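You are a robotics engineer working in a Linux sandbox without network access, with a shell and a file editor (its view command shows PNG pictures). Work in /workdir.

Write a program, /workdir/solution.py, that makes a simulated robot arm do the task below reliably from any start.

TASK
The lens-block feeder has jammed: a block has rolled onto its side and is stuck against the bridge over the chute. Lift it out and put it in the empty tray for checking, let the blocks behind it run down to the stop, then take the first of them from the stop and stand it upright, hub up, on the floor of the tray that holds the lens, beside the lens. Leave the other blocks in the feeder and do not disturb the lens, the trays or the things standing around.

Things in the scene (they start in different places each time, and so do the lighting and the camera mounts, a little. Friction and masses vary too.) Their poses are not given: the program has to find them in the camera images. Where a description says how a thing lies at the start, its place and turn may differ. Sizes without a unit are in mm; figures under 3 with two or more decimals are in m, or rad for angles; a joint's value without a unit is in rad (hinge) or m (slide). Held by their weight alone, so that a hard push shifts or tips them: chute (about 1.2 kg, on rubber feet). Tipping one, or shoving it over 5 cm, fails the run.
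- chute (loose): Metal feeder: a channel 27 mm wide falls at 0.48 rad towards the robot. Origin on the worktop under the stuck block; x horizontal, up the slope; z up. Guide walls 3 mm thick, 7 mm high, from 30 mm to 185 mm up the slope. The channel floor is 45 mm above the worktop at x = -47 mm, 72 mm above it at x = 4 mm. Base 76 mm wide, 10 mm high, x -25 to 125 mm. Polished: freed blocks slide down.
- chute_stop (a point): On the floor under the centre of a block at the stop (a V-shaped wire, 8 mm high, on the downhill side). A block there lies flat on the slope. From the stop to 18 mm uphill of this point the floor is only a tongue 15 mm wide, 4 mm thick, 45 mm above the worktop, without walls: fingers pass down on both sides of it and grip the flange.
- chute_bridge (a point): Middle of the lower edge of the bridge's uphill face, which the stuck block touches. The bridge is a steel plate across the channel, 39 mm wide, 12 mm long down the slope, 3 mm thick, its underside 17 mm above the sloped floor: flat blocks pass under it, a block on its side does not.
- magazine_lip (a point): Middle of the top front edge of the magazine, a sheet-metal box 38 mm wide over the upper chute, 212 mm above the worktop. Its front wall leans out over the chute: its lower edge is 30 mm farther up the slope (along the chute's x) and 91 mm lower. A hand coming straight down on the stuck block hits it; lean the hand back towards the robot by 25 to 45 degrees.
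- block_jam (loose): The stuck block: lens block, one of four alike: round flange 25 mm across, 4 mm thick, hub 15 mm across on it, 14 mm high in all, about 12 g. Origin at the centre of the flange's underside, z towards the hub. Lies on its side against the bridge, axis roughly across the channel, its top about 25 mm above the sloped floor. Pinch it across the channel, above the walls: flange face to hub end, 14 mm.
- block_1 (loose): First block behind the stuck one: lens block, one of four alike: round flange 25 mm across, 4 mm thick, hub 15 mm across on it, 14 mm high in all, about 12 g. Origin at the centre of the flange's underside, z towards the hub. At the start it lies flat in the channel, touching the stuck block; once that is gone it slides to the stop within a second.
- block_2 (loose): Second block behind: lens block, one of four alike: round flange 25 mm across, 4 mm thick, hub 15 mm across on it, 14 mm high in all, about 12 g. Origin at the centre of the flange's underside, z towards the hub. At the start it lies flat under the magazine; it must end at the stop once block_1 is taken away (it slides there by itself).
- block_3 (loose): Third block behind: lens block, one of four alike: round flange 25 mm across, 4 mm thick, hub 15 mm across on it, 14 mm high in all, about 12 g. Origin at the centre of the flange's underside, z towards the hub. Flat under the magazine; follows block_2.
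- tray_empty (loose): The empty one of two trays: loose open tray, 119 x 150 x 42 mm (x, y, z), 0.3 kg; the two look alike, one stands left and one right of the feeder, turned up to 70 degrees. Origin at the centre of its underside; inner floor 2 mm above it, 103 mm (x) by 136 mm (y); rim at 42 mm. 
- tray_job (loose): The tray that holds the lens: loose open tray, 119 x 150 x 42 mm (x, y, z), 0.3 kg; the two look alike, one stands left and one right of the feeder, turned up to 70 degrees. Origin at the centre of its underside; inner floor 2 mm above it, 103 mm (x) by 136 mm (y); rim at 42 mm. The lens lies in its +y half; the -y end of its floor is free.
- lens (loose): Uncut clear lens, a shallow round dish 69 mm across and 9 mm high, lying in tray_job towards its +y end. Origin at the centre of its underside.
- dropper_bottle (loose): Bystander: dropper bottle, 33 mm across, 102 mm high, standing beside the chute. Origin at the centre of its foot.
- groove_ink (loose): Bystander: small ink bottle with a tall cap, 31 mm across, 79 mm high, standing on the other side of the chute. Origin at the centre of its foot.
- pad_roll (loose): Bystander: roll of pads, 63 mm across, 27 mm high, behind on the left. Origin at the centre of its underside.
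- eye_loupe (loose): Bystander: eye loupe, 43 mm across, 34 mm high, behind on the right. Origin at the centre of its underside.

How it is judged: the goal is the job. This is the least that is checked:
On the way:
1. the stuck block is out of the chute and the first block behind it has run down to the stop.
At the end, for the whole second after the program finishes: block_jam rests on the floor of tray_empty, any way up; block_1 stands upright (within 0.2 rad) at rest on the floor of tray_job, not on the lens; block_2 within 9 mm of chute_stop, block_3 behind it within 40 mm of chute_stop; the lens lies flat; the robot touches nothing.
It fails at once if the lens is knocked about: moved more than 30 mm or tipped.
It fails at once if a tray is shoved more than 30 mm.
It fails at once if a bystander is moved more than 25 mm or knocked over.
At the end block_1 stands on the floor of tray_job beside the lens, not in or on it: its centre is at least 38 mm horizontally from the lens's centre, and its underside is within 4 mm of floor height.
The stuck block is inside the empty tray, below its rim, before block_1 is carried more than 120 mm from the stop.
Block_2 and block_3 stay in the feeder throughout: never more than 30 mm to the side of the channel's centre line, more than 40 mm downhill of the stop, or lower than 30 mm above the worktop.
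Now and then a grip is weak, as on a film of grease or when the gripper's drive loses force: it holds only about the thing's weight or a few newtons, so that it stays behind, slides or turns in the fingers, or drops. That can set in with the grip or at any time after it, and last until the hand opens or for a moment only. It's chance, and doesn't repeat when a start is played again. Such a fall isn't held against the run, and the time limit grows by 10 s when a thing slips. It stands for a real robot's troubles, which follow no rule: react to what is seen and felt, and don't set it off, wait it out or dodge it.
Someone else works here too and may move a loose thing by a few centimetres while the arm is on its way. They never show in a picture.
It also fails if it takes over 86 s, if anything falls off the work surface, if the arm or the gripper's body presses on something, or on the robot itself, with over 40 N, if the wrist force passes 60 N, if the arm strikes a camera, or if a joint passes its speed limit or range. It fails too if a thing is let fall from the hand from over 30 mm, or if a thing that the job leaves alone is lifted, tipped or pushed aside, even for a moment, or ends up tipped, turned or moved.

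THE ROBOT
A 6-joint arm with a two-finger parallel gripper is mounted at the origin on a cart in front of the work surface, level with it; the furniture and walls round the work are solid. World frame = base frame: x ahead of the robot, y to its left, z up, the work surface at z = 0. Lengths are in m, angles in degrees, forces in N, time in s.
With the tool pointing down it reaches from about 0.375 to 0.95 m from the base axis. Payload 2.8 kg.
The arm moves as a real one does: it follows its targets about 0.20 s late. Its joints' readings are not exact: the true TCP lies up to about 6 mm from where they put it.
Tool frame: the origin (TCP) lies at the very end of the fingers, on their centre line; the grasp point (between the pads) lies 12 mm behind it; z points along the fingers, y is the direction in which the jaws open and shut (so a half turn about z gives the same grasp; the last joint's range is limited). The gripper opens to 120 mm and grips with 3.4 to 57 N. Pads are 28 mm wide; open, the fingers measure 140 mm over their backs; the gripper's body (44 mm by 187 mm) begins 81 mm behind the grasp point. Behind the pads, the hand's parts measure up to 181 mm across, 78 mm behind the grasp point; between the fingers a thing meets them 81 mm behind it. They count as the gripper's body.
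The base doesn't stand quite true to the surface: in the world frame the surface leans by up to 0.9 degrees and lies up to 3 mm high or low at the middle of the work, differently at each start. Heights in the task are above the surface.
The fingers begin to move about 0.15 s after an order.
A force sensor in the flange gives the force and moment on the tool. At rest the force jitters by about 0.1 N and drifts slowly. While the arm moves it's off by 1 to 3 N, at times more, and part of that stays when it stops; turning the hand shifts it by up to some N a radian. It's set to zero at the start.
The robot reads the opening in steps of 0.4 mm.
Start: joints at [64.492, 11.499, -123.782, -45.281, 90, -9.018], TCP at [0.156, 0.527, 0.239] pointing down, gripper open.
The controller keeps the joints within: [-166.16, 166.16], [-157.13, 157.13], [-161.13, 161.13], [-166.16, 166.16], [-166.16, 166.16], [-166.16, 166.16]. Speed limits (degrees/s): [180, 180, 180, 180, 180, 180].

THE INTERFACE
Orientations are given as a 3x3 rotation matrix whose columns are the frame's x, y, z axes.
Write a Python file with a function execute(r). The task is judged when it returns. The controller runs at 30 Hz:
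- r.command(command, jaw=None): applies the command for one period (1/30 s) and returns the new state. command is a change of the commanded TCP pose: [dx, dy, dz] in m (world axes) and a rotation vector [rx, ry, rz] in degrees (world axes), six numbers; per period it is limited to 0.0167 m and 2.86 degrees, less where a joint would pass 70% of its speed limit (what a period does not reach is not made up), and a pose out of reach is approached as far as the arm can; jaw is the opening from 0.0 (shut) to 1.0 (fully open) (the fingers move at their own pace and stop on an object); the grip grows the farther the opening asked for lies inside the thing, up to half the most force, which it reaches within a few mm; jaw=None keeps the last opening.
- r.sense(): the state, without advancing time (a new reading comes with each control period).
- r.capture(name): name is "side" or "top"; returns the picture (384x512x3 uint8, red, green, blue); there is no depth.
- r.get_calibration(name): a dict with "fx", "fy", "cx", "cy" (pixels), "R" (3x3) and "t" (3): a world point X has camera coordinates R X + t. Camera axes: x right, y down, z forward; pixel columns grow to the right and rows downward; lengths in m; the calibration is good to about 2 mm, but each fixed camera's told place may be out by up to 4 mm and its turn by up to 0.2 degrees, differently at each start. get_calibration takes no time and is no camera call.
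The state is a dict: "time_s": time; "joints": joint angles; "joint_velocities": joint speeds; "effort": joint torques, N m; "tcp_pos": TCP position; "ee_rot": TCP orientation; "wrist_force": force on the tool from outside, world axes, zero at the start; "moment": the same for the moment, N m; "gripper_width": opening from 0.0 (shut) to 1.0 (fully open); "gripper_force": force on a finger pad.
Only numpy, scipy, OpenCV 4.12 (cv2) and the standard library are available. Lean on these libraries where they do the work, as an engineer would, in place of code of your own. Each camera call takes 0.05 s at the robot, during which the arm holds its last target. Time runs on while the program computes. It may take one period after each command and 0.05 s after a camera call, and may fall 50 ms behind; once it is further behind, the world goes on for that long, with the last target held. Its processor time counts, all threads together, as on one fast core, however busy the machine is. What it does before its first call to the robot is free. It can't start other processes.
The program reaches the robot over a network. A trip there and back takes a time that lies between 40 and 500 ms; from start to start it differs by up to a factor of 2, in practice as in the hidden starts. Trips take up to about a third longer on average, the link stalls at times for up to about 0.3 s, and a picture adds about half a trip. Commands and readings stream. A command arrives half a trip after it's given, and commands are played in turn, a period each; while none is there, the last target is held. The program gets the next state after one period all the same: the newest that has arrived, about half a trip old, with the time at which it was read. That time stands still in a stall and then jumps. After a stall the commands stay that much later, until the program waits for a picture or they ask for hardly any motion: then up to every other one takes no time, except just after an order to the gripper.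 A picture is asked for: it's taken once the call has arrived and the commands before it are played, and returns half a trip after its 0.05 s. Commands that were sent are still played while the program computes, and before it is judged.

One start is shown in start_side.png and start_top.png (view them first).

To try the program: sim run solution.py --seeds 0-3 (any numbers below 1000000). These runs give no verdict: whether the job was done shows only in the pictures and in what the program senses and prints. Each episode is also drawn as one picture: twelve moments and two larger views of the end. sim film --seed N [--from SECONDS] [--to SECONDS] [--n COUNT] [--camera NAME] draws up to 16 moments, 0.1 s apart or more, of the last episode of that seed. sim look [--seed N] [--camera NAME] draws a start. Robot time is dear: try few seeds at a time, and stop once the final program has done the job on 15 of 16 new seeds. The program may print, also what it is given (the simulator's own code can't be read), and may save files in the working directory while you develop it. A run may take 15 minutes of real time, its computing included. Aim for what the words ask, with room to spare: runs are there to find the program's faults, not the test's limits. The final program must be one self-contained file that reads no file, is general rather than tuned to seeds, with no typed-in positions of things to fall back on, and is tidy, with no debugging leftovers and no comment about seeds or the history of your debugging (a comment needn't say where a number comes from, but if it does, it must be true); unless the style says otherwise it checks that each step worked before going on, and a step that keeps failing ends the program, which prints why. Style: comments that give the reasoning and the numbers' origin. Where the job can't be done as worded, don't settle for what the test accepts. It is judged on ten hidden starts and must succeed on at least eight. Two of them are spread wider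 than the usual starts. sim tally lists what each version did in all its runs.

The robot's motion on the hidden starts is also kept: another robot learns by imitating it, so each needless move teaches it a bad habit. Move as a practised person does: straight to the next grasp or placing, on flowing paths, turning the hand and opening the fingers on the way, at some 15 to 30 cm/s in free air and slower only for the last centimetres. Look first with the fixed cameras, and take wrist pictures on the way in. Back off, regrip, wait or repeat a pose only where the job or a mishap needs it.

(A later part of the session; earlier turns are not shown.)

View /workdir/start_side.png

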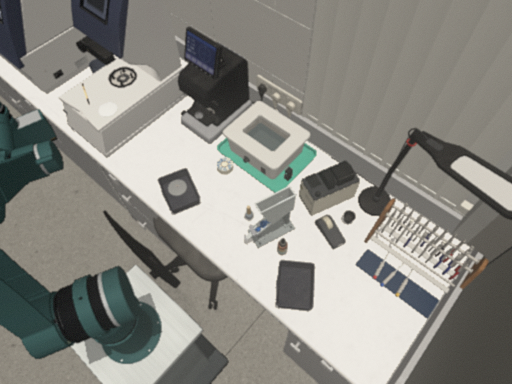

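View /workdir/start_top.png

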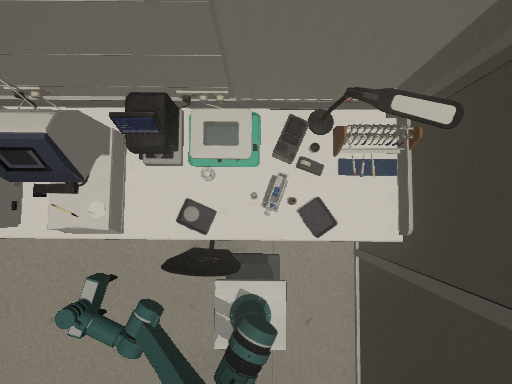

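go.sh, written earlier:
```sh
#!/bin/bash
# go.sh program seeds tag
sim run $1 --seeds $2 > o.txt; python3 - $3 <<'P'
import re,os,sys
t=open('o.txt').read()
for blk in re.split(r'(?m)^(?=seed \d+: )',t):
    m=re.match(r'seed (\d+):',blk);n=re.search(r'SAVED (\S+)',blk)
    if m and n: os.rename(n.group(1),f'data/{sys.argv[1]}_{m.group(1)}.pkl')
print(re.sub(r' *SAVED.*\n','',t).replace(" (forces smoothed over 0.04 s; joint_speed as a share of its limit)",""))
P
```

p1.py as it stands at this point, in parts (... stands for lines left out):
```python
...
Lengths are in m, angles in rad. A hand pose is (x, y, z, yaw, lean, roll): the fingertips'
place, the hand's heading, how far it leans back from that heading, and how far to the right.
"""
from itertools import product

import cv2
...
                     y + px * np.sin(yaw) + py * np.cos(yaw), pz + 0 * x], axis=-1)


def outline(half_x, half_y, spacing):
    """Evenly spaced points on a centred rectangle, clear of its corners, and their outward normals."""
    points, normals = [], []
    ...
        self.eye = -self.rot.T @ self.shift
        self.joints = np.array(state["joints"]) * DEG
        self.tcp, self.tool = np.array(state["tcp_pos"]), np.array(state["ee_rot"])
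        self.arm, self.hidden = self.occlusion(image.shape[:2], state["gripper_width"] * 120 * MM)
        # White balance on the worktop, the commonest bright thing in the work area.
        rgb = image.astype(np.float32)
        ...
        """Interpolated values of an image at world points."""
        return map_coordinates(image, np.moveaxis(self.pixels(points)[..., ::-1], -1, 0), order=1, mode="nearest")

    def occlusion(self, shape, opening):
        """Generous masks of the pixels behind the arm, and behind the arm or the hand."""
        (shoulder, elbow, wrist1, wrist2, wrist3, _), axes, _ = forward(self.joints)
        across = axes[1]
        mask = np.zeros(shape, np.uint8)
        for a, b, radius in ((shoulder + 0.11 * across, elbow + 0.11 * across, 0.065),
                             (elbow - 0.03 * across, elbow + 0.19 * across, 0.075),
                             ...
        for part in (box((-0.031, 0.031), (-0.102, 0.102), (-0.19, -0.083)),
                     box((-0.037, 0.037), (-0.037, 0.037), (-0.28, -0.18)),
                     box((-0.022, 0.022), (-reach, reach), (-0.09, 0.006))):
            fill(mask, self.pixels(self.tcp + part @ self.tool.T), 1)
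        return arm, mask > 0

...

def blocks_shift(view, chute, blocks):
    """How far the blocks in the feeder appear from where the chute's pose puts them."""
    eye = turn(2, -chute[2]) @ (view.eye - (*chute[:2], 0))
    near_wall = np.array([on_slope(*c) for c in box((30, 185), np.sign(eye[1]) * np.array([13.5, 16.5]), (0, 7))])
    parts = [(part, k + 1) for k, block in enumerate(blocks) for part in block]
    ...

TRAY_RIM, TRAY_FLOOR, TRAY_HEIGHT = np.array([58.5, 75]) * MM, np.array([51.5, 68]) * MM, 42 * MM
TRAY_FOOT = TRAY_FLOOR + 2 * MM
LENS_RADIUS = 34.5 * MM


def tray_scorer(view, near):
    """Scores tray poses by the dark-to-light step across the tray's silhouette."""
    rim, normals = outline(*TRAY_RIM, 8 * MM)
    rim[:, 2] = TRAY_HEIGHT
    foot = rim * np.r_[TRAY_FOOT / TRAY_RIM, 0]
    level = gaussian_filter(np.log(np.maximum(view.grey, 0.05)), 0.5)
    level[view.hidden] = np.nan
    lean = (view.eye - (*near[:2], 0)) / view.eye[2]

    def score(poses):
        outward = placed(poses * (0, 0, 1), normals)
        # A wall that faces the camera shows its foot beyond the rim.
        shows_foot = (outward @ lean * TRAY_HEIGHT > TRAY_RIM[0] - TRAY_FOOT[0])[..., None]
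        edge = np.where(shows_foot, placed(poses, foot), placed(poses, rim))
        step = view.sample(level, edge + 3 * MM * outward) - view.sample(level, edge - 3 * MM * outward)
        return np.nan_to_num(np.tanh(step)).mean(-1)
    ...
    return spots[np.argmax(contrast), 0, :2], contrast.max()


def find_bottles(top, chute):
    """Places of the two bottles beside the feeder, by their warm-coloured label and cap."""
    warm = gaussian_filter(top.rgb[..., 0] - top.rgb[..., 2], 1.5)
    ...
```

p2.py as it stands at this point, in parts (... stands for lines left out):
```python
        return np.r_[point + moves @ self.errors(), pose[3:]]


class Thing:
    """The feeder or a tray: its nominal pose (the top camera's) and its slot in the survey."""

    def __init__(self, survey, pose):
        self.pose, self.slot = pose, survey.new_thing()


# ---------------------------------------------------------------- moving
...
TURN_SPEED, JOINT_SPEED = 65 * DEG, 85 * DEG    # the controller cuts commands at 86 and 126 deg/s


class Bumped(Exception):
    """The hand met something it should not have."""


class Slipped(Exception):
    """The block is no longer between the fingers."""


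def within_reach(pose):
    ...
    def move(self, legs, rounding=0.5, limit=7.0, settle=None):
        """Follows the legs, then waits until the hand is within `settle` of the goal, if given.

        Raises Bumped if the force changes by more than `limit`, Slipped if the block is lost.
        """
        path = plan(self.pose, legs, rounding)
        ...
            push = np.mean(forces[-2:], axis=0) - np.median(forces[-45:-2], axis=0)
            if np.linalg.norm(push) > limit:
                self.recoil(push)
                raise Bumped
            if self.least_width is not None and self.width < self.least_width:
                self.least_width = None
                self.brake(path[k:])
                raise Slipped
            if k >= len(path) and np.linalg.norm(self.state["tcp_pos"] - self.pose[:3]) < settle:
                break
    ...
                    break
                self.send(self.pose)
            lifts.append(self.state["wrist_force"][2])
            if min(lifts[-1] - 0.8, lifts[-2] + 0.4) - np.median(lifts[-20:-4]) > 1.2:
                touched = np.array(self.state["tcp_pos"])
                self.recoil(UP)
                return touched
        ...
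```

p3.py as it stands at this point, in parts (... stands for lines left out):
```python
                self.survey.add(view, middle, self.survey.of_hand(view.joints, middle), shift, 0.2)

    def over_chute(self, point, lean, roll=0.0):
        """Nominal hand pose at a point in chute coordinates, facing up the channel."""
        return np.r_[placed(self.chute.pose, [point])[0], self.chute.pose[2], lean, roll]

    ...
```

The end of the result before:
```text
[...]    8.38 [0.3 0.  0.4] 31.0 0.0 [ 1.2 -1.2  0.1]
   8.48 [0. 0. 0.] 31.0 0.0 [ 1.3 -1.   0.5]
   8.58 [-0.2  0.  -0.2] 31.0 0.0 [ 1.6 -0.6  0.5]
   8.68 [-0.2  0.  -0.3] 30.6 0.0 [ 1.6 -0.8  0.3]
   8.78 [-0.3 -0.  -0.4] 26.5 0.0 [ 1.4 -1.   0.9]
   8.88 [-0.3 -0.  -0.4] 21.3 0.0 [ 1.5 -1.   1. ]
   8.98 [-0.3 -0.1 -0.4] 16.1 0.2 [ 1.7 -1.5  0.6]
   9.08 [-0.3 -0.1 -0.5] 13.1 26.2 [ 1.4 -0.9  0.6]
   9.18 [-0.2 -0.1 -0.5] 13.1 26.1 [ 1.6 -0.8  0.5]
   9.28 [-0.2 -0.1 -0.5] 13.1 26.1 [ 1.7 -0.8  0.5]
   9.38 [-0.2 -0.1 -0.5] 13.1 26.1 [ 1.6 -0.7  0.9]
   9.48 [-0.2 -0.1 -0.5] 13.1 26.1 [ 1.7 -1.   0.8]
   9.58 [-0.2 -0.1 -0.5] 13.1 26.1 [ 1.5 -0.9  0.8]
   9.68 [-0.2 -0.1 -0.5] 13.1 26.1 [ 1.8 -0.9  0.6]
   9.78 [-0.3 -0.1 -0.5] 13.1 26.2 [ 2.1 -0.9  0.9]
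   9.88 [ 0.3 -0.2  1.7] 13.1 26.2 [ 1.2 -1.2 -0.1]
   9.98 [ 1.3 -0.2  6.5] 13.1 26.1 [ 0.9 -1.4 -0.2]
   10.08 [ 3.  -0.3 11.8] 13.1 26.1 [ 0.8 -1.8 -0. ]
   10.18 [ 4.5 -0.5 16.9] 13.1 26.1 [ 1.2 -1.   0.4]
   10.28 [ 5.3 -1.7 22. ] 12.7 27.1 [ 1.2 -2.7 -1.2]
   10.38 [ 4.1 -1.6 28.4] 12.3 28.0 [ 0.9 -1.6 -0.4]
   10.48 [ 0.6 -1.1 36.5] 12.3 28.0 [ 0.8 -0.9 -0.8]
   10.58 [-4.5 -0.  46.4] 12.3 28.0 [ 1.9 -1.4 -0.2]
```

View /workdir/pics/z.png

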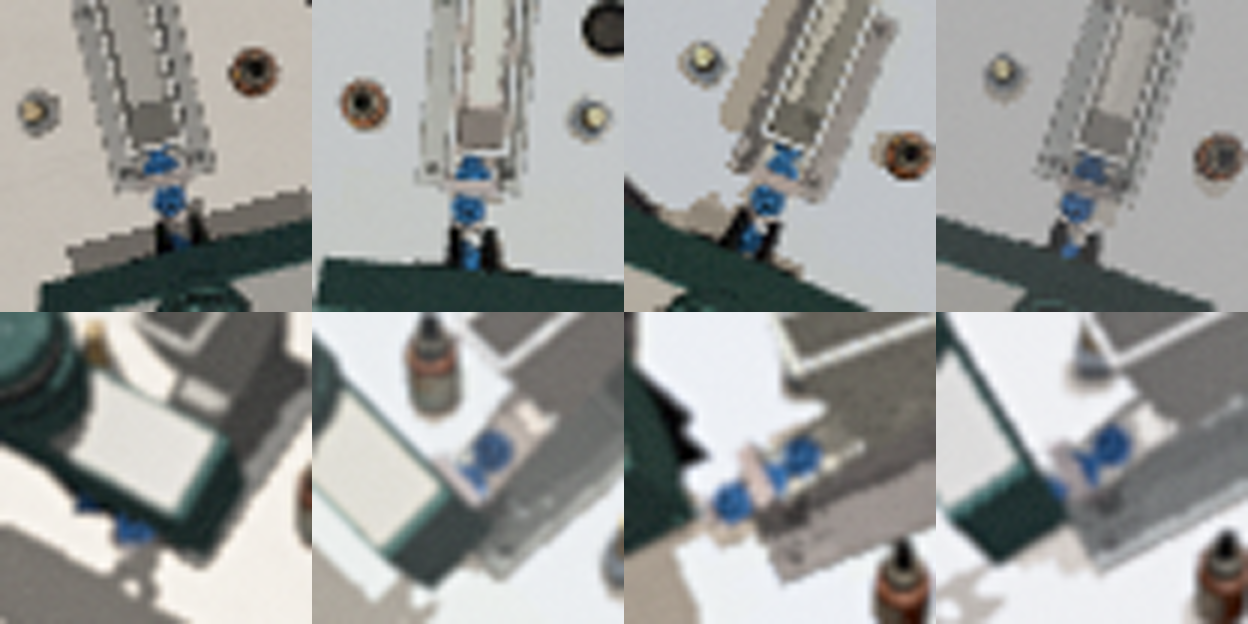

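```bash
cd /workdir; python3 - <<'E'
s=open('p1.py').read()
# occlusion usable for any joint angles
s=s.replace('''self.arm, self.hidden = self.occlusion(image.shape[:2], state["gripper_width"] * 120 * MM)''','''self.shape = image.shape[:2]
        self.arm, self.hidden = self.occlusion(self.joints, state["gripper_width"] * 120 * MM)''')
s=s.replace("def occlusion(self, shape, opening):","def occlusion(self, joints, opening):")
s=s.replace("wrist3, _), axes, _ = forward(self.joints)","wrist3, tcp), axes, tool = forward(joints)")
s=s.replace("mask = np.zeros(shape, np.uint8)","mask = np.zeros(self.shape, np.uint8)")
s=s.replace("fill(mask, self.pixels(self.tcp + part @ self.tool.T), 1)","fill(mask, self.pixels(tcp + part @ tool.T), 1)")
s=s.replace('''    def occlusion(''','''    def in_sight(self, points):
        """The share of the points that the robot does not hide."""
        return 1 - self.sample(np.float32(self.hidden), points).mean()

    def occlusion(''')
s=s.replace('''def outline(''','''def local(pose, points):
    """World points in the coordinates of a thing that stands at pose."""
    return (points - (*pose[:2], 0)) @ turn(2, pose[2])


def outline(''')
s=s.replace("eye = turn(2, -chute[2]) @ (view.eye - (*chute[:2], 0))","eye = local(chute, view.eye)")
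s=s.replace('''LENS_RADIUS = 34.5 * MM
''','''TRAY_EDGE, TRAY_NORMALS = outline(*TRAY_RIM, 8 * MM)
TRAY_EDGE[:, 2] = TRAY_HEIGHT
LENS_RADIUS = 34.5 * MM
''')
s=s.replace('''    rim, normals = outline(*TRAY_RIM, 8 * MM)
    rim[:, 2] = TRAY_HEIGHT
    foot = rim *''','''    foot = TRAY_EDGE *''').replace("(0, 0, 1), normals)","(0, 0, 1), TRAY_NORMALS)").replace("placed(poses, rim))","placed(poses, TRAY_EDGE))")
s=s.replace("def find_bottles",'''def tray_screens(view, tray):
    """The tray's walls that stand between its floor and the camera."""
    eye = local(tray, view.eye)
    walls = []
    for axis in (0, 1):
        signs = np.full((2, 2), np.sign(eye[axis]))
        signs[:, 1 - axis] = (-1, 1)
        walls.append(placed(tray, np.vstack([np.c_[signs * TRAY_FLOOR, [0, 0]]] +
                                            [np.c_[signs * (TRAY_RIM - inset), [TRAY_HEIGHT] * 2] for inset in (0, 3 * MM)])))
    return walls


def lying_block(kind, heading, spot):
    """A block at rest on a level surface at spot: hub "up", hub "down", or on its "side"."""
    if kind == "side":
        rot = turn(2, heading) @ turn(1, np.pi / 2 + SIDE_TILT)
        return block_parts(spot + 13 * MM * UP - 2 * MM * rot[:, 2] * (1, 1, 0), rot)
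    return block_parts(spot, np.eye(3)) if kind == "up" else block_parts(spot + 14 * MM * UP, turn(0, np.pi))


def find_bottles''')
open('p1.py','w').write(s)

s=open('p2.py').read()
s=s.replace("ROOM = 80","ROOM = 121")
s=s.replace('''class Thing:
    """The feeder or a tray: its nominal pose (the top camera's) and its slot in the survey."""

    def __init__(self, survey, pose):
        self.pose, self.slot = pose, survey.new_thing()
''','''@dataclass
class Thing:
    """The feeder or a tray: its nominal pose, its slot in the survey, how clearly its outline showed."""
    pose: np.ndarray
    slot: int
    clarity: float


@dataclass
class Block:
    """A block outside the feeder: the spot under its flange, how it lies, where its hub points."""
    spot: np.ndarray
    kind: str
    heading: float
    slot: int
''')
s=s.replace('''class Bumped(Exception):
    """The hand met something it should not have."""


class Slipped(Exception):
    """The block is no longer between the fingers."""
''','''class Mishap(Exception):
    """A bump, a missed grasp or a lost block: reason to look again and retry."""
''')
s=s.replace("raise Bumped",'raise Mishap("the hand bumped into something")').replace("raise Slipped",'raise Mishap("the block slipped")')
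s=s.replace("Raises Bumped if the force changes by more than `limit`, Slipped if the block is lost.","Stops with a Mishap if the force changes by more than `limit` or the block is lost.")
s=s.replace('''            if min(lifts[-1] - 0.8, lifts[-2] + 0.4) - np.median(lifts[-20:-4]) > 1.2:
''','''            # An empty finger's own sensor has no noise and answers first.
            finger = self.least_width is None and self.state["gripper_force"] > 0.4
            if finger or min(lifts[-1] - 0.8, lifts[-2] + 0.4) - np.median(lifts[-20:-4]) > 1.2:
''')
open('p2.py','w').write(s)
s=open('p1.py').read().replace("from itertools import product","from dataclasses import dataclass\nfrom itertools import product");open('p1.py','w').write(s)
E
cat > p3.py <<'E'

# ---------------------------------------------------------------- what is where

def hand_points(opening, carrying=False):
    """Points on the fingers, body and wrist in the tool frame, for judging clearance."""
    back = opening / 2 + 10 * MM
    points = [box((-0.014, 0, 0.014), (-back, 0, back), -np.arange(7) * 0.015),
              box((-0.022, 0.022), np.linspace(-0.094, 0.094, 11), (-0.092, -0.135, -0.18)),
              box((-0.03, 0.03), (-0.03, 0.03), (-0.225, -0.275))]
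    if carrying:
        points.append(box((-0.014, 0.014), (-0.01, 0.01), [0.015]))
    return np.vstack(points)


def box_distance(points, low, high):
    """Distance from a box, negative inside it."""
    beyond = np.maximum(np.array(low) - points, points - np.array(high))
    return np.linalg.norm(np.maximum(beyond, 0), axis=-1) + np.minimum(beyond.max(-1), 0)


class Scene:
    """Finds the things in the first pictures and keeps up with them afterwards."""

    def __init__(self, views):
        self.first, top = views, views["top"]
        pose, _ = fit_rim(top, find_chute(views), 12 * MM, 3 * DEG)
        self.survey = Survey(pose)
        self.chute = self.measure_chute(views, pose, [jammed_block(self.jam_side(top, pose))] + flat_blocks(S_BEHIND, 3))
        trays = [self.measure_tray(views, find_tray(top, pose, side)) for side in (1, -1)]
        lenses = [find_lens(top, tray.pose) for tray in trays]
        job = int(lenses[1][1] > lenses[0][1])
        if lenses[job][1] < 0.1:
            raise Failed("neither tray holds a lens")
        self.trays = {"job": trays[job], "empty": trays[1 - job]}
        self.lens = lenses[job][0]
        self.bottles = find_bottles(top, pose)
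        # Half the blue of the blocks in this light tells a block from the background. Other blue
        # things on the bench are remembered, so that they are not taken for a dropped block.
        blue = gaussian_filter(blueness(top.rgb), 1)
        queue = placed(pose, [on_slope(s, n=10) for s in np.arange(50, 140, 2)])
        self.blue = 0.45 * top.sample(blue, queue).max()
        feeder = np.zeros(top.shape, np.uint8)
        fill(feeder, top.pixels(placed(pose, box((-0.04, 0.11), (-0.03, 0.03), [0.1]))), 1)
        self.other_blue = cv2.dilate(np.uint8((blue > 0.7 * self.blue) & (feeder == 0)), np.ones((5, 5))) > 0

    @staticmethod
    def jam_side(top, pose):
        """The side of the channel that the stuck block's hub has tipped to."""
        return max((-1, 1), key=lambda side: blocks_shift(top, pose, [jammed_block(side)] + flat_blocks(S_BEHIND, 3))[1])

    def measure_chute(self, views, pose, blocks):
        """The rim gives the heading; the blocks give the place, as they lie where the grasps are."""
        top, rim = views["top"], placed(pose, [RIM_CENTRE])[0]
        clarity = rim_scorer(top)(pose) / top.in_sight(placed(pose, RIM))
        chute = Thing(pose, self.survey.new_thing(), clarity)
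        self.survey.add(top, rim, self.survey.of_thing(chute.slot, rim), np.zeros(2), 0.25)
        middle = placed(pose, [np.mean([part.mean(0) for block in blocks for part in block], axis=0)])[0]
        for view in views.values():
            seen, score = (pose, 1) if view is top else fit_rim(view, pose, 15 * MM, 0)
            offset = (placed(seen, [RIM_CENTRE])[0] - rim) * (1, 1, 0)
            shift, quality = blocks_shift(view, pose + offset, blocks)
            if score > 0.15 and quality > 0.7:
                shift += view.pixels(middle + offset) - view.pixels(middle)
                self.survey.add(view, middle, self.survey.of_thing(chute.slot, middle), shift, 0.2)
        return chute

    def measure_tray(self, views, pose):
        top = views["top"]
        clarity = tray_scorer(top, pose)(pose) / top.in_sight(placed(pose, TRAY_EDGE))
        tray = Thing(pose, self.survey.new_thing(), clarity)
        middle = np.r_[pose[:2], 0.8 * TRAY_HEIGHT]
        for view in views.values():
            seen, score = (pose, 1) if view is top else fit_tray(view, pose, 16 * MM, 0)
            if score > 0.2:
                shift = view.pixels(np.r_[seen[:2], middle[2]]) - view.pixels(middle)
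                self.survey.add(view, middle, self.survey.of_thing(tray.slot, middle), shift, 0.3)
        return tray

    def measure_hand(self, views):
        for view in views.values():
            shift, quality = hand_shift(view, self.first[view.name])
            if quality > 0.7:
                middle = view.tcp + view.tool @ BODY_CENTRE
                self.survey.add(view, middle, self.survey.of_hand(view.joints, middle), shift, 0.25)

    def update(self, top):
        """Notices what someone has moved, as far as the robot leaves it in sight.

        Returns the names of the things that have left their place but could not be found again.
        """
        lost = []
        old = self.chute
        seen = top.in_sight(placed(old.pose, RIM))
        if seen > 0.5 and rim_scorer(top)(old.pose) < 0.85 * seen * old.clarity:
            pose, score = fit_rim(top, old.pose, 0.06, 18 * DEG)
            if score < 0.55 * old.clarity:
                lost.append("chute")
            elif np.abs(placed(pose, RIM) - placed(old.pose, RIM)).max() > 2.5 * MM:
                jammed = not self.in_feeder(top, pose, S_STOP) and self.in_feeder(top, pose, S_BEHIND + 50)
                blocks = [jammed_block(self.jam_side(top, pose))] + flat_blocks(S_BEHIND, 3) if jammed else flat_blocks(S_STOP, 3)
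                self.chute = self.measure_chute({"top": top}, pose, blocks)
        for name, old in self.trays.items():
            seen = top.in_sight(placed(old.pose, TRAY_EDGE))
            if seen > 0.15 and tray_scorer(top, old.pose)(old.pose) < 0.7 * seen * old.clarity:
                pose, score = fit_tray(top, old.pose, 0.06, 24 * DEG)
                seen = top.in_sight(placed(pose, TRAY_EDGE))
                if seen < 0.4 or score < 0.65 * seen * old.clarity:
                    lost.append(name)
                else:
                    self.trays[name] = self.measure_tray({"top": top}, pose)
        if "job" not in lost and top.in_sight(placed(self.trays["job"].pose, TRAY_EDGE)) > 0.9:
            lens, contrast = find_lens(top, self.trays["job"].pose)
            self.lens = lens if contrast > 0.1 else self.lens
        if top.in_sight(np.c_[self.bottles, [0.06, 0.06]]) > 0.9:
            self.bottles = find_bottles(top, self.chute.pose)
        return lost

    def in_feeder(self, top, pose, s):
        """Whether there is blue in the channel about s mm up the slope."""
        spots = placed(pose, [on_slope(s + ds, y, 8) for ds, y in product((-4, 0, 4), (-5, 0, 5))])
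        return top.sample(gaussian_filter(blueness(top.rgb), 0.8), spots).max() > self.blue

    def inside(self, name, point):
        return bool(np.all(np.abs(local(self.trays[name].pose, point)[:2]) < TRAY_RIM))

    def lens_centre(self):
        return placed(self.trays["job"].pose, [(*self.lens, 0)])[0]

    def loose_spots(self, top):
        """Where blue blobs lie outside the channel, bluest first, each on what supports it."""
        blue = gaussian_filter(blueness(top.rgb), 1) * ~(self.other_blue | top.hidden)
        peaks = np.argwhere((blue == cv2.dilate(blue, np.ones((7, 7)))) & (blue > self.blue))
        spots = []
        for v, u in sorted(peaks, key=lambda peak: -blue[tuple(peak)]):
            weights = np.maximum(blue[v - 4:v + 5, u - 4:u + 5] - self.blue / 2, 0)
            if weights.shape != (9, 9):
                continue
            pixel = np.array([u, v]) + np.array([weights.sum(0), weights.sum(1)]) @ np.arange(-4, 5) / weights.sum()
            x, y, _ = local(self.chute.pose, top.at_height(pixel, 0.07))
            spot = top.at_height(pixel, 0.012) * (1, 1, 0)
            if (-0.049 < x < 0.13 and abs(y) < 0.016) or not (0.31 < spot[0] < 0.7 and abs(spot[1]) < 0.6):
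                continue
            x, y, _ = local(self.chute.pose, spot)
            if -0.025 < x < 0.125 and abs(y) < 0.038:
                spot[2] = 10 * MM
            elif np.linalg.norm(spot - self.lens_centre()) < LENS_RADIUS - 5 * MM:
                spot[2] = 7 * MM
            elif any(self.inside(name, spot) for name in self.trays):
                spot[2] = 2 * MM
            spots.append(spot)
        return spots

    def examine(self, views, spot):
        """Works out how a loose block lies.

        A block on its side has an outline of its own. Hub up and hub down look nearly alike, but
        the flange is 10 mm higher, so the two cameras agree on the place for only one of them.
        """
        errors, fits = self.survey.errors(), []
        screens = {name: [wall for key, tray in self.trays.items() if self.inside(key, spot)
                          for wall in tray_screens(view, tray.pose)] +
                   ([placed(self.chute.pose, BULK[0])] * 0) for name, view in views.items()}
        middle = spot + 9 * MM * UP
        for kind, heading in [("up", 0), ("down", 0)] + [("side", k * 30 * DEG) for k in range(12)]:
            parts = list(zip(lying_block(kind, heading, spot), (1, 1)))
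            misfit, places = 0, {}
            for name, view in views.items():
                expected = self.survey.in_picture(view, middle, self.survey.of_thing(None, middle)) @ errors
                # The side camera's drawing starts where the survey says it should see the block.
                known = view.at_height(view.pixels(middle) + expected, middle[2]) - middle
                if name == "top":
                    top_known = known
                offset = known - top_known
                drawing = [(c + offset, k) for c, k in parts] + [(c + offset, 0) for c in screens[name]]
                shift, quality = match(view, blueness(view.rgb), drawing, view.hidden, 1)
                misfit += min(1 - quality, 0.4) / 0.02
                if quality > 0.6:
                    places[name] = view.at_height(view.pixels(middle + offset) + shift, middle[2]) - offset
            if len(places) == 2:
                misfit += min(np.sum((places["top"] - places["side"]) ** 2) / (2 * (1.8 * MM) ** 2), 8)
            if "top" in places:
                fits.append((misfit, kind, heading, places["top"], len(places)))
        if not fits:
            return None
        print('examine', [(round(f[0], 1), f[1], round(f[2] / DEG), f[4]) for f in fits[:2] + sorted(fits[2:], key=lambda f: f[0])[:3]])
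        _, kind, heading, middle, _ = min(fits, key=lambda fit: fit[0])
        block = Block(np.r_[middle[:2], spot[2]], kind, heading, self.survey.new_thing())
        self.survey.add(views["top"], middle, self.survey.of_thing(block.slot, middle), np.zeros(2), 0.2)
        return block

    def clearance(self, poses, hand):
        """For each pose, the least distance of the hand's points from the things on the bench."""
        points = np.array([pose[:3] + hand @ hand_rotation(*pose[3:]).T for pose in poses])
        # The fixed machines stand beyond y = 0.55 m and are up to about 0.2 m high.
        gaps = [np.maximum(0.55 - points[..., 1], points[..., 2] - 0.22)]
        at_chute = local(self.chute.pose, points)
        gaps += [box_distance(at_chute, low, high) for low, high in BULK]
        for tray in self.trays.values():
            outside = (np.abs(local(tray.pose, points)[..., :2]) - TRAY_FLOOR).max(-1)
            gaps.append(np.maximum(np.maximum(-outside, outside - 8 * MM), points[..., 2] - TRAY_HEIGHT))
        rounds = [(bottle, 17 * MM, 102 * MM) for bottle in self.bottles] + [(self.lens_centre()[:2], LENS_RADIUS, 11 * MM)]
        for centre, radius, height in rounds:
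            gaps.append(np.maximum(np.linalg.norm(points[..., :2] - centre, axis=-1) - radius, points[..., 2] - height))
        return np.min(gaps, axis=(0, 2))


# Boxes that enclose the feeder: base, tongue with a block, lower channel, magazine.
BULK = np.array([[(-25, -38, 0), (125, 38, 10)], [(-55, -14, 35), (-25, 14, 68)],
                 [(-30, -20, 0), (125, 20, 100)], [(1, -19, 100), (126, 19, 212)]]) * MM


# ---------------------------------------------------------------- the job

ATTEMPTS = 5
HOVER = 0.095       # fingertips' height over a tray: a hanging block clears the rim by over 30 mm


def raised(pose, height):
    return pose + np.r_[0, 0, height, 0, 0, 0]


class Job:
    def __init__(self, robot):
        self.arm = Arm(robot)
        self.scene = Scene(self.arm.look())
        self.survey = self.scene.survey
        self.exit = []      # legs that lead out of a tight place; they flow into the next move

    # ------------------------------------------------------------ getting about

    def over_chute(self, point, lean, roll=0.0):
        """Nominal hand pose at a point in chute coordinates, facing up the channel."""
        pose = self.scene.chute.pose
        return np.r_[placed(pose, [point])[0], pose[2], lean, roll]

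    def at_chute(self, point, lean, roll=0.0):
        return self.survey.for_arm(self.scene.chute.slot, self.over_chute(point, lean, roll))

    def travel(self, goal, then=(), settle=None):
        """Leaves by the pending exit, then takes the lowest arc to the goal that clears everything."""
        legs, self.exit = self.exit, []
        start = legs[-1][0] if legs else self.arm.pose
        hand = hand_points(self.arm.jaw, carrying=self.arm.least_width is not None)
        needed = min(18 * MM, self.scene.clearance([start, goal], hand).min() - 2 * MM)
        routes = [[]] + [[np.r_[via[:2], max(via[2], height), via[3:]]
                          for via in (start + share * (goal - start), goal + share * (start - goal))]
                         for height, share in ((0.11, 0.25), (0.14, 0.25), (0.14, 0.1), (0.16, 0.0), (0.25, 0.0))]
        for route in routes:
            corners = [start, *route, goal]
            poses = [within_reach(pose) for a, b in zip(corners, corners[1:]) for pose in np.linspace(a, b, 12)]
            if self.scene.clearance(poses, hand).min() > needed:
                break
        self.arm.move(legs + [(pose, FREE_SPEED) for pose in corners[1:]] + list(then), limit=9, settle=settle)

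    def look_from_aside(self, points):
        """Moves as little as will let the cameras see the points, and looks."""
        start = self.exit[-1][0] if self.exit else self.arm.pose
        options = []
        for swing, radius in product(np.arange(-0.6, 0.61, 0.1), (0.41, 0.5)):
            azimuth = np.arctan2(start[1], start[0]) + swing
            pose = np.r_[radius * np.cos(azimuth), radius * np.sin(azimuth), 0.16, start[3] + swing, 0, 0]
            if reachable(pose) and self.scene.clearance([pose], hand_points(self.arm.jaw))[0] > 25 * MM:
                top, side = (view.sample(np.float32(view.occlusion(inverse(pose), self.arm.jaw)[1]), points).mean()
                             for view in self.scene.first.values())
                options.append((2 * top + 0.6 * side + np.linalg.norm(pose[:3] - start[:3]), tuple(pose)))
        self.travel(np.array(min(options)[1]), settle=8 * MM)
        views = self.arm.look()
        if self.scene.update(views["top"]):
            raise Failed("the feeder or a tray has been moved and cannot be found again")
        return views

    def check_on(self, name, names=("top",)):
        """A last look before reaching in, since things get moved while the arm is on its way."""
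        views = self.arm.look(names)
        if name in self.scene.update(views["top"]):
            thing = self.scene.chute if name == "chute" else self.scene.trays[name]
            views = self.look_from_aside(placed(thing.pose, box(*[np.linspace(-0.09, 0.09, 5)] * 2, [0.04])))
        return views

    # ------------------------------------------------------------ grasping

    def close_on(self, widths, seconds=0.4):
        """Closes the fingers and checks by their opening that they hold what was meant."""
        arm = self.arm
        arm.set_jaw(widths[0] - 7 * MM, seconds)
        print('closed', round(arm.width * 1e3, 1), round(arm.state['gripper_force'], 1), arm.state['time_s'])
        if not widths[0] < arm.width < widths[1]:
            raise Mishap(f"the fingers closed to {arm.width / MM:.0f} mm")
        arm.least_width = widths[0] - 2.5 * MM

    def take_jam(self, top, lower):
        """Pinches the stuck block from flange face to hub end.

        The 28 mm pads do not fit the 25 mm between the bridge and the next block's hub, and the
        tipped block's hub end is no higher than that hub. So the hand rolls with the block: one
        finger reaches down to the hub end, beside the next hub; the other stays above it on the
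        flange. That leaves 2 mm either way in height, more than the cameras can tell, so the
        lower finger touches the bridge on its way in. `lower` (mm) corrects a missed try.
        """
        arm, side = self.arm, self.scene.jam_side(top, self.scene.chute.pose)
        roll, opening = -side * 15 * DEG, 31.0

        def tips(lean, gap, start, through):
            """The TCP for which the lower pad's tip edge, `gap` mm from the centre line, begins at
            s = start and passes through the point (s, y, n)."""
            along, across, _ = (SLOPE_ROT.T @ hand_rotation(0, lean, roll)).T
            return on_slope(*(np.array(through) + along * ((start - through[0]) / along[0] + 14) + side * gap * across))

        def grasp(lean):
            # 3.5 mm clear of the bridge (s = 46); midway between wall (9.6) and hub end (13.6) in height.
            point = tips(lean, 7, 49.5 + 10 * np.tan(lean - SLOPE), (S_JAM, side * 11, 11.6 - lower))
            return self.at_chute(point, lean, roll)

        lean = most_lean(grasp, 37 * DEG)[4]
        # The pad's rear corner lands mid-bridge, on the plate's end 4.5 mm outside the pad's face.
        touch = tips(lean, opening / 2, 40, (40, side * 15, 20 + 4.5 * np.tan(abs(roll))))
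        arm.jaw = opening * MM
        arm.move([(self.at_chute(touch + 25 * MM * UP, lean, roll), 0.2),
                  (self.at_chute(touch + 6 * MM * UP, lean, roll), 0.07)], rounding=0.4, limit=5, settle=3 * MM)
        touched = arm.feel(17 * MM)
        if touched is None:
            raise Mishap("the bridge was not where it was seen")
        uphill, _, normal = (turn(2, self.scene.chute.pose[2]) @ SLOPE_ROT).T
        print('touch', normal @ (touched - self.at_chute(touch, lean, roll)[:3]) * 1e3, 'lean', lean / DEG, arm.state['time_s'])
        self.survey.add_touch(self.scene.chute.slot, self.over_chute(touch, lean, roll), touched, normal, 0.3 * MM)
        goal = grasp(lean)
        arm.move([(goal + np.r_[13 * MM * normal, 0, 0, 0], 0.035), (goal, 0.035)], rounding=0.25, limit=20, settle=1.1 * MM)
        self.close_on((11.5 * MM, 16.5 * MM))
        # The block's waist is under the bridge's edge, so it leaves a little uphill.
        self.exit = [(goal + np.r_[7 * MM * uphill + 28 * MM * normal, 0, 0, 0], NEAR_SPEED),
                     (most_lean(lambda lean: self.at_chute((-0.045, 0, 0.135), lean), 25 * DEG), 0.18)]

    def take_from_stop(self):
        """Grips the flange of the block at the stop; returns the lean at which the block is level."""
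        def grasp(lean, back=0):
            # The tips pass 4 mm below the flange and stay 5 mm short of the wide floor.
            return self.at_chute(on_slope(S_STOP - 2 - back / 10, 0, back - 4), lean)

        lean = most_lean(grasp, SLOPE)[4]
        self.arm.jaw = 37 * MM
        self.arm.move([(grasp(lean, 30), 0.18), (grasp(lean, 10), 0.07), (grasp(lean), 0.04)],
                      rounding=0.35, limit=5, settle=1.5 * MM)
        self.close_on((22 * MM, 27 * MM), 0.3)
        self.exit = [(grasp(lean, 24), NEAR_SPEED),
                     (most_lean(lambda lean: self.at_chute((-0.07, 0, 0.095), lean), lean - 8 * DEG), 0.18)]
        return lean - SLOPE

    def best_pose(self, poses, opening, enough):
        """Of some nominal poses, the one with `enough` room that is quickest to get to."""
        poses = [pose for pose in poses if reachable(pose, 4 * DEG) and reachable(raised(pose, 0.07), 3 * DEG)
                 and abs(wrap(pose[3] - np.arctan2(pose[1], pose[0]))) < 140 * DEG]
        if not poses:
            return None
        hand, now = hand_points(opening), self.exit[-1][0] if self.exit else self.arm.pose
        room = np.min([self.scene.clearance([raised(pose, h) for pose in poses], hand) for h in (0, 0.03)], axis=0)
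        # A millimetre of room is worth 20 degrees of turning or 10 cm of travel.
        merit = np.minimum(room, enough) / MM - [abs(pose[3] - now[3]) / (20 * DEG)
                                                 + np.linalg.norm(pose[:2] - now[:2]) / 0.1 for pose in poses]
        best = np.argmax(merit)
        return poses[best] if room[best] > 1.5 * MM else None

    def take_loose(self, block, tilt=0.0):
        """Picks a dropped block up. With a tilt, the hand leans that far towards the hub (any way, if
        the hub points down), so that leaning the other way rights the block. Returns the pose used."""
        options = []
        for yaw in np.arange(-180, 180, 10) * DEG:
            if block.kind == "side" and abs(wrap(yaw - block.heading, np.pi)) > 5.1 * DEG:
                continue
            lean = -tilt * np.sign(np.cos(yaw - block.heading))
            # The tips stop above a flange on the floor, so that the opening tells hub from flange.
            tips = block.spot + 7.5 * MM * UP
            if tilt:
                along, _, down = hand_rotation(yaw, lean, 0).T
                tips = block.spot + 12.5 * MM * UP + 5 * MM * down + 5 * MM * np.sign(along[2]) * along
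            options.append(np.r_[tips, yaw, lean, 0])
        for opening in (38 * MM, 31 * MM):
            pose = self.best_pose(options, opening, 10 * MM)
            if pose is not None:
                break
        else:
            return None
        goal = self.survey.for_arm(block.slot, pose)
        self.arm.jaw = opening
        self.travel(raised(goal, 0.075))
        self.arm.move([(raised(goal, 0.015), 0.12), (goal, 0.025)], rounding=0.35, limit=5, settle=1.5 * MM)
        self.close_on((12 * MM, 27 * MM))
        self.exit = [(raised(goal, 0.075), 0.12)]
        return pose

    # ------------------------------------------------------------ setting down

    def set_down(self, goal, opening):
        """Lowers the block until it or a fingertip touches, lets go, and arranges the way out."""
        arm = self.arm
        legs = [(raised(goal, 0.02), 0.17), (raised(goal, 6 * MM), 0.06)]
        if np.linalg.norm(arm.pose[:2] - goal[:2]) > 0.045 or self.exit:
            self.travel(np.r_[goal[:2], HOVER, goal[3:]], legs, settle=3 * MM)
        else:
            arm.move([(np.r_[goal[:2], HOVER - 0.025, goal[3:]], 0.17)] + legs, rounding=0.4, limit=6, settle=3 * MM)
        touched = arm.feel(15 * MM)
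        print('set down', None if touched is None else (touched - goal[:3]) * 1e3, round(arm.width * 1e3, 1), arm.state['time_s'])
        arm.least_width = None
        arm.set_jaw(opening, 0.2)
        self.exit = [(raised(arm.pose, 0.02), 0.1), (np.r_[arm.pose[:2], HOVER - 0.01, arm.pose[3:]], 0.2)]

    def put_in(self, name, lean, below, opening):
        """Carries the block to a free place in a tray; `below` is how far it hangs under the fingertips."""
        def place():
            tray = self.scene.trays[name]
            spots = [(0, 0, 0)] if name == "empty" else \
                box((-0.018, 0, 0.018), -np.sign(self.scene.lens[1]) * np.array([0.032, 0.038]), [0])
            height = 2 * MM + max(below, 14 * MM * abs(np.sin(lean)))
            pose = self.best_pose([np.r_[spot[:2], height, yaw, lean, 0] for spot in placed(tray.pose, spots)
                                   for yaw in np.arange(-180, 180, 10) * DEG], opening,
                                  25 * MM if name == "empty" else 14 * MM)
            if pose is None:
                raise Failed(f"there is no room for the hand in the {name} tray")
            return self.survey.for_arm(tray.slot, pose)

        goal = place()
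        self.travel(np.r_[goal[:2], HOVER, goal[3:]], settle=0.02)
        known = self.scene.trays[name]
        self.check_on(name)
        self.set_down(goal if self.scene.trays[name] is known else place(), opening)

    def tip_over(self, block):
        """Turns a block that lies wrongly by up to 90 degrees and sets it down on the bench.

        From hub down it ends on its side. From its side (117 degrees from upright) it ends well
        within the 67 degrees from which it settles on its flange.
        """
        for tilt in np.array([45, 38, 30]) * DEG:
            pose = self.take_loose(block, tilt)
            if pose is not None:
                break
        else:
            # No room to lean here: carry it out into the open as it lies.
            pose = self.take_loose(block)
            if pose is None:
                raise Failed("the dropped block lies where the fingers cannot get at it")
        lean = -np.sign(pose[4]) * 45 * DEG
        # The hand's heading is across the line to the base, where the wrist can lean both ways.
        places = [np.r_[x, y, 14 * MM * abs(np.sin(lean)) + (0 if lean else 7.5 * MM), np.arctan2(y, x) + swing, lean, 0]
                  for x, y, swing in product((0.39, 0.43, 0.47), np.arange(-0.45, 0.46, 0.03), (-np.pi / 2, np.pi / 2))]
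        hand = hand_points(0.06)
        both_ways = np.min([self.scene.clearance([np.r_[p[:4], a * DEG, 0] for p in places], hand) for a in (-45, 45)], axis=0)
        roomy = min(0.025, both_ways.max() - 5 * MM)
        place = self.best_pose([p for p, room in zip(places, both_ways) if room > roomy], 0.036, roomy)
        if place is None:
            raise Failed("there is no free place to turn the block over")
        self.set_down(self.survey.for_arm(None, place), 36 * MM)
        return place[:3]

    # ------------------------------------------------------------ the two steps

    def recover(self, mishap):
        """Frees the hand after a mishap; returns the points around which to look for the block."""
        arm = self.arm
        print(f"{arm.state['time_s']:.1f} s: {mishap}")
        here = arm.pose.copy()
        if arm.least_width is not None:
            return None
        arm.set_jaw(max(arm.width + 6 * MM, 30 * MM), 0.15)
        near_feeder = np.linalg.norm(here[:2] - self.scene.chute.pose[:2]) < 0.06 and here[2] > 0.035
        back = -hand_rotation(*here[3:])[:, 2] if near_feeder else UP
        self.exit = [(here + np.r_[back * np.clip(0.1 - here[2], 0.025, 0.08), 0, 0, 0], 0.12)]
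        return np.vstack([here[:3] * (1, 1, 0) + box(*[np.linspace(-0.06, 0.06, 4)] * 2, [0.01]),
                          placed(self.scene.chute.pose, [on_slope(s) for s in range(0, 140, 20)])])

    def clear_jam(self):
        scene, arm = self.scene, self.arm
        block, lower = None, 0.0
        for attempt in range(ATTEMPTS):
            try:
                if block is None:
                    arm.jaw = 31 * MM
                    self.travel(most_lean(lambda lean: self.at_chute((-0.06, 0, 0.15), lean), 20 * DEG), settle=3 * MM)
                    views = self.check_on("chute", CAMERAS)
                    scene.measure_hand(views)
                    self.take_jam(views["top"], lower)
                elif self.take_loose(block) is None:
                    raise Failed("the dropped block lies where the fingers cannot get at it")
                self.put_in("empty", 0.0, 14 * MM if block is None else 7.5 * MM, 31 * MM)
                views = self.wait_before_stop()
            except Mishap as mishap:
                views = self.look_from_aside(self.recover(mishap))
            top = views["top"]
            spots = scene.loose_spots(top)
            if any(scene.inside("empty", spot) for spot in spots):
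                return views
            block = scene.examine(views, spots[0]) if spots else None
        raise Failed("the stuck block could not be got into the empty tray")

    def wait_before_stop(self):
        self.arm.jaw = self.arm.jaw
        self.travel(most_lean(lambda lean: self.at_chute((-0.08, 0, 0.115), lean), 15 * DEG), settle=0.012)
        return self.check_on("chute")

    def move_next_block(self, views):
        scene = self.scene
        print('stop', [scene.in_feeder(views['top'], scene.chute.pose, s) for s in (S_STOP, 62, 97, 128)])
        level = self.take_from_stop()
        self.put_in("job", level, 0.0, 32 * MM)
        here = self.arm.pose[:3]
        views = self.look_from_aside(here + box(*[(-0.02, 0, 0.02)] * 2, [0]))
        for spot in scene.loose_spots(views['top']):
            b = scene.examine(views, spot)
            print(b, scene.inside('job', spot), np.linalg.norm(spot - scene.lens_centre()))
        print('stop', [scene.in_feeder(views['top'], scene.chute.pose, s) for s in (S_STOP, 62, 97, 128)])


def execute(r):
    try:
        job = Job(r)
        job.move_next_block(job.clear_jam())
    except Failed as failure:
        print("Giving up:", failure)
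E
cat > x3.py <<'E'
_execute=execute
def execute(r):
    r=Rec(r)
    try: _execute(r)
    finally: r.save()
_upd=Scene.update
def _u(self,top):
    before=[self.chute,*self.trays.values()]
    info=[(round(top.in_sight(placed(self.chute.pose,RIM)),2),round(float(rim_scorer(top)(self.chute.pose)/self.chute.clarity),2))]+[(round(top.in_sight(placed(t.pose,TRAY_EDGE)),2),round(float(tray_scorer(top,t.pose)(t.pose)/t.clarity),2)) for t in self.trays.values()]
    lost=_upd(self,top)
    print('  update',np.array(info).ravel(),lost,[(i,(b.pose-a.pose)*[1e3,1e3,57]) for i,(a,b) in enumerate(zip(before,[self.chute,*self.trays.values()])) if a is not b]);return lost
Scene.update=_u
E
cat p1.py p2.py p3.py rec.py x3.py > dev.py; ./go.sh dev.py 0-3 x3
```

```text
seed 0: ran (29.12 s, 0.93 s of it while the program computed)
  peaks: {'wrist_N': 13.01, 'joint_speed': 0.47}
  printed:
      update [1.   1.   1.   0.99 1.   1.  ] [] []
    touch 1.4984222722977607 lean 37.0 6.4667
    closed 13.5 25.8 8.6333
      update [1.   0.98 1.   1.   0.29 0.28] [] []
    set down [0.294 0.164 3.665] 12.3 13.2
      update [1.   0.98 1.   1.   1.   0.99] [] []
    stop [np.True_, np.True_, np.False_, np.False_]
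    closed 23.2 28.5 18.7083
      update [1.   0.9  0.53 0.51 1.   1.  ] [] []
    set down [ 0.006 -0.279 -1.191] 23.2 24.375
      update [1.   0.9  0.79 0.66 1.   1.01] [] []
    examine [(np.float64(2.9), 'up', 0, 2), (np.float64(3.9), 'down', 0, 2), (np.float64(6.9), 'side', 330, 2), (np.float64(7.0), 'side', 30, 2), (np.float64(7.1), 'side', 0, 2)]
    Block(spot=array([ 0.469, -0.315,  0.002]), kind='up', heading=0, slot=27) True 0.05909407938681088
    examine [(np.float64(19.4), 'up', 0, 2), (np.float64(14.7), 'down', 0, 2), (np.float64(5.3), 'side', 330, 2), (np.float64(8.9), 'side', 0, 2), (np.float64(10.6), 'side', 180, 2)]
    Block(spot=array([0.467, 0.411, 0.002]), kind='side', heading=5.759586531581287, slot=29) False 0.6640090167510092
    stop [np.True_, np.False_, np.False_, np.False_]
seed 1: ran (28.27 s, 1.07 s of it while the program computed)
  peaks: {'wrist_N': 10.65, 'joint_speed': 0.48}
  printed:
      update [1. 1. 1. 1. 1. 1.] [] []
    touch 1.6340364263766134 lean 37.0 6.775
    closed 12.3 27.7 8.8417
      update [1.   0.94 1.   0.99 0.42 0.44] [] []
    set down [ 0.3   -0.024  2.882] 12.3 13.375
      update [1.   0.93 1.   1.   1.   1.  ] [] []
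    stop [np.True_, np.False_, np.False_, np.False_]
    closed 22.8 28.5 18.875
      update [1.   1.   0.48 0.42 1.   0.99] [] []
    set down [ 0.013 -0.107  1.687] 22.8 23.8417
      update [1.   1.   0.6  0.55 1.   1.  ] [] []
    examine [(np.float64(22.5), 'up', 0, 2), (np.float64(19.1), 'down', 0, 2), (np.float64(4.9), 'side', 270, 2), (np.float64(7.8), 'side', 300, 2), (np.float64(13.3), 'side', 240, 2)]
    Block(spot=array([0.386, 0.216, 0.002]), kind='side', heading=4.71238898038469, slot=27) False 0.4650904762322037
    examine [(np.float64(2.9), 'up', 0, 2), (np.float64(2.7), 'down', 0, 2), (np.float64(6.1), 'side', 0, 2), (np.float64(6.5), 'side', 330, 2), (np.float64(6.6), 'side', 30, 2)]
    Block(spot=array([ 0.428, -0.316,  0.002]), kind='down', heading=0, slot=29) True 0.06818292829575608
    stop [np.True_, np.False_, np.False_, np.False_]
seed 2: ran (29.15 s, 0.88 s of it while the program computed)
  peaks: {'wrist_N': 11.29, 'joint_speed': 0.47}
  printed:
      update [1.   1.   1.   0.99 1.   1.  ] [] []
    touch -2.7763287883793404 lean 37.0 7.3917
    closed 13.8 24.1 9.425
      update [1.   1.   1.   0.99 0.38 0.38] [] []
    set down [ 0.271 -0.22   0.458] 12.3 14.2667
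      update [1.   1.01 1.   1.   1.   0.99] [] []
    stop [np.True_, np.True_, np.False_, np.False_]
    closed 22.8 28.5 19.7833
      update [1.   0.94 0.32 0.24 1.   1.  ] [] []
    set down [0.162 0.059 1.233] 22.8 24.975
      update [1.   0.95 0.62 0.52 1.   1.  ] [] []
    examine [(np.float64(14.7), 'up', 0, 2), (np.float64(13.4), 'down', 0, 2), (np.float64(3.4), 'side', 270, 2), (np.float64(6.3), 'side', 120, 2), (np.float64(7.1), 'side', 240, 2)]
    Block(spot=array([ 0.437, -0.225,  0.002]), kind='side', heading=4.71238898038469, slot=27) False 0.6327221555245129
    examine [(np.float64(4.8), 'up', 0, 2), (np.float64(8.2), 'down', 0, 2), (np.float64(7.5), 'side', 60, 2), (np.float64(8.4), 'side', 90, 2), (np.float64(9.6), 'side', 30, 2)]
    Block(spot=array([0.465, 0.359, 0.002]), kind='up', heading=0, slot=29) True 0.06729499567629635
    stop [np.True_, np.False_, np.False_, np.False_]
seed 3: ran (30.82 s, 0.85 s of it while the program computed)
  peaks: {'wrist_N': 8.98, 'joint_speed': 0.47}
  printed:
      update [1.   1.   1.   0.99 1.   1.  ] [] []
    touch -3.933095171218495 lean 37.0 7.7583
    closed 13.8 25.8 9.7583
      update [1.   0.92 1.   1.   0.43 0.32] [] []
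    set down [0.388 0.177 1.613] 12.3 14.875
      update [1.   0.92 1.   1.   1.   1.  ] [] []
    stop [np.True_, np.True_, np.False_, np.False_]
    closed 22.8 28.5 20.75
      update [1.   0.85 0.63 0.57 1.   0.99] [] []
    set down [ 0.168 -0.218  2.988] 22.8 26.0167
      update [1.   0.85 0.83 0.74 1.   0.99] [] []
    examine [(np.float64(7.1), 'up', 0, 2), (np.float64(5.4), 'down', 0, 2), (np.float64(7.8), 'side', 330, 2), (np.float64(8.2), 'side', 0, 2), (np.float64(9.4), 'side', 300, 2)]
    Block(spot=array([ 0.465, -0.444,  0.002]), kind='down', heading=0, slot=27) True 0.05502221182997698
    examine [(np.float64(20.6), 'up', 0, 2), (np.float64(18.3), 'down', 0, 2), (np.float64(4.2), 'side', 300, 2), (np.float64(6.8), 'side', 270, 2), (np.float64(11.5), 'side', 150, 2)]
    Block(spot=array([0.432, 0.331, 0.002]), kind='side', heading=5.235987755982989, slot=29) False 0.7295266452437711
    stop [np.True_, np.False_, np.False_, np.False_]
seed 0 drawn, picture: /workdir/pics/film_39_0.png
seed 1 drawn, picture: /workdir/pics/film_39_1.png
seed 2 drawn, picture: /workdir/pics/film_39_2.png
seed 3 drawn, picture: /workdir/pics/film_39_3.png
4 run
```

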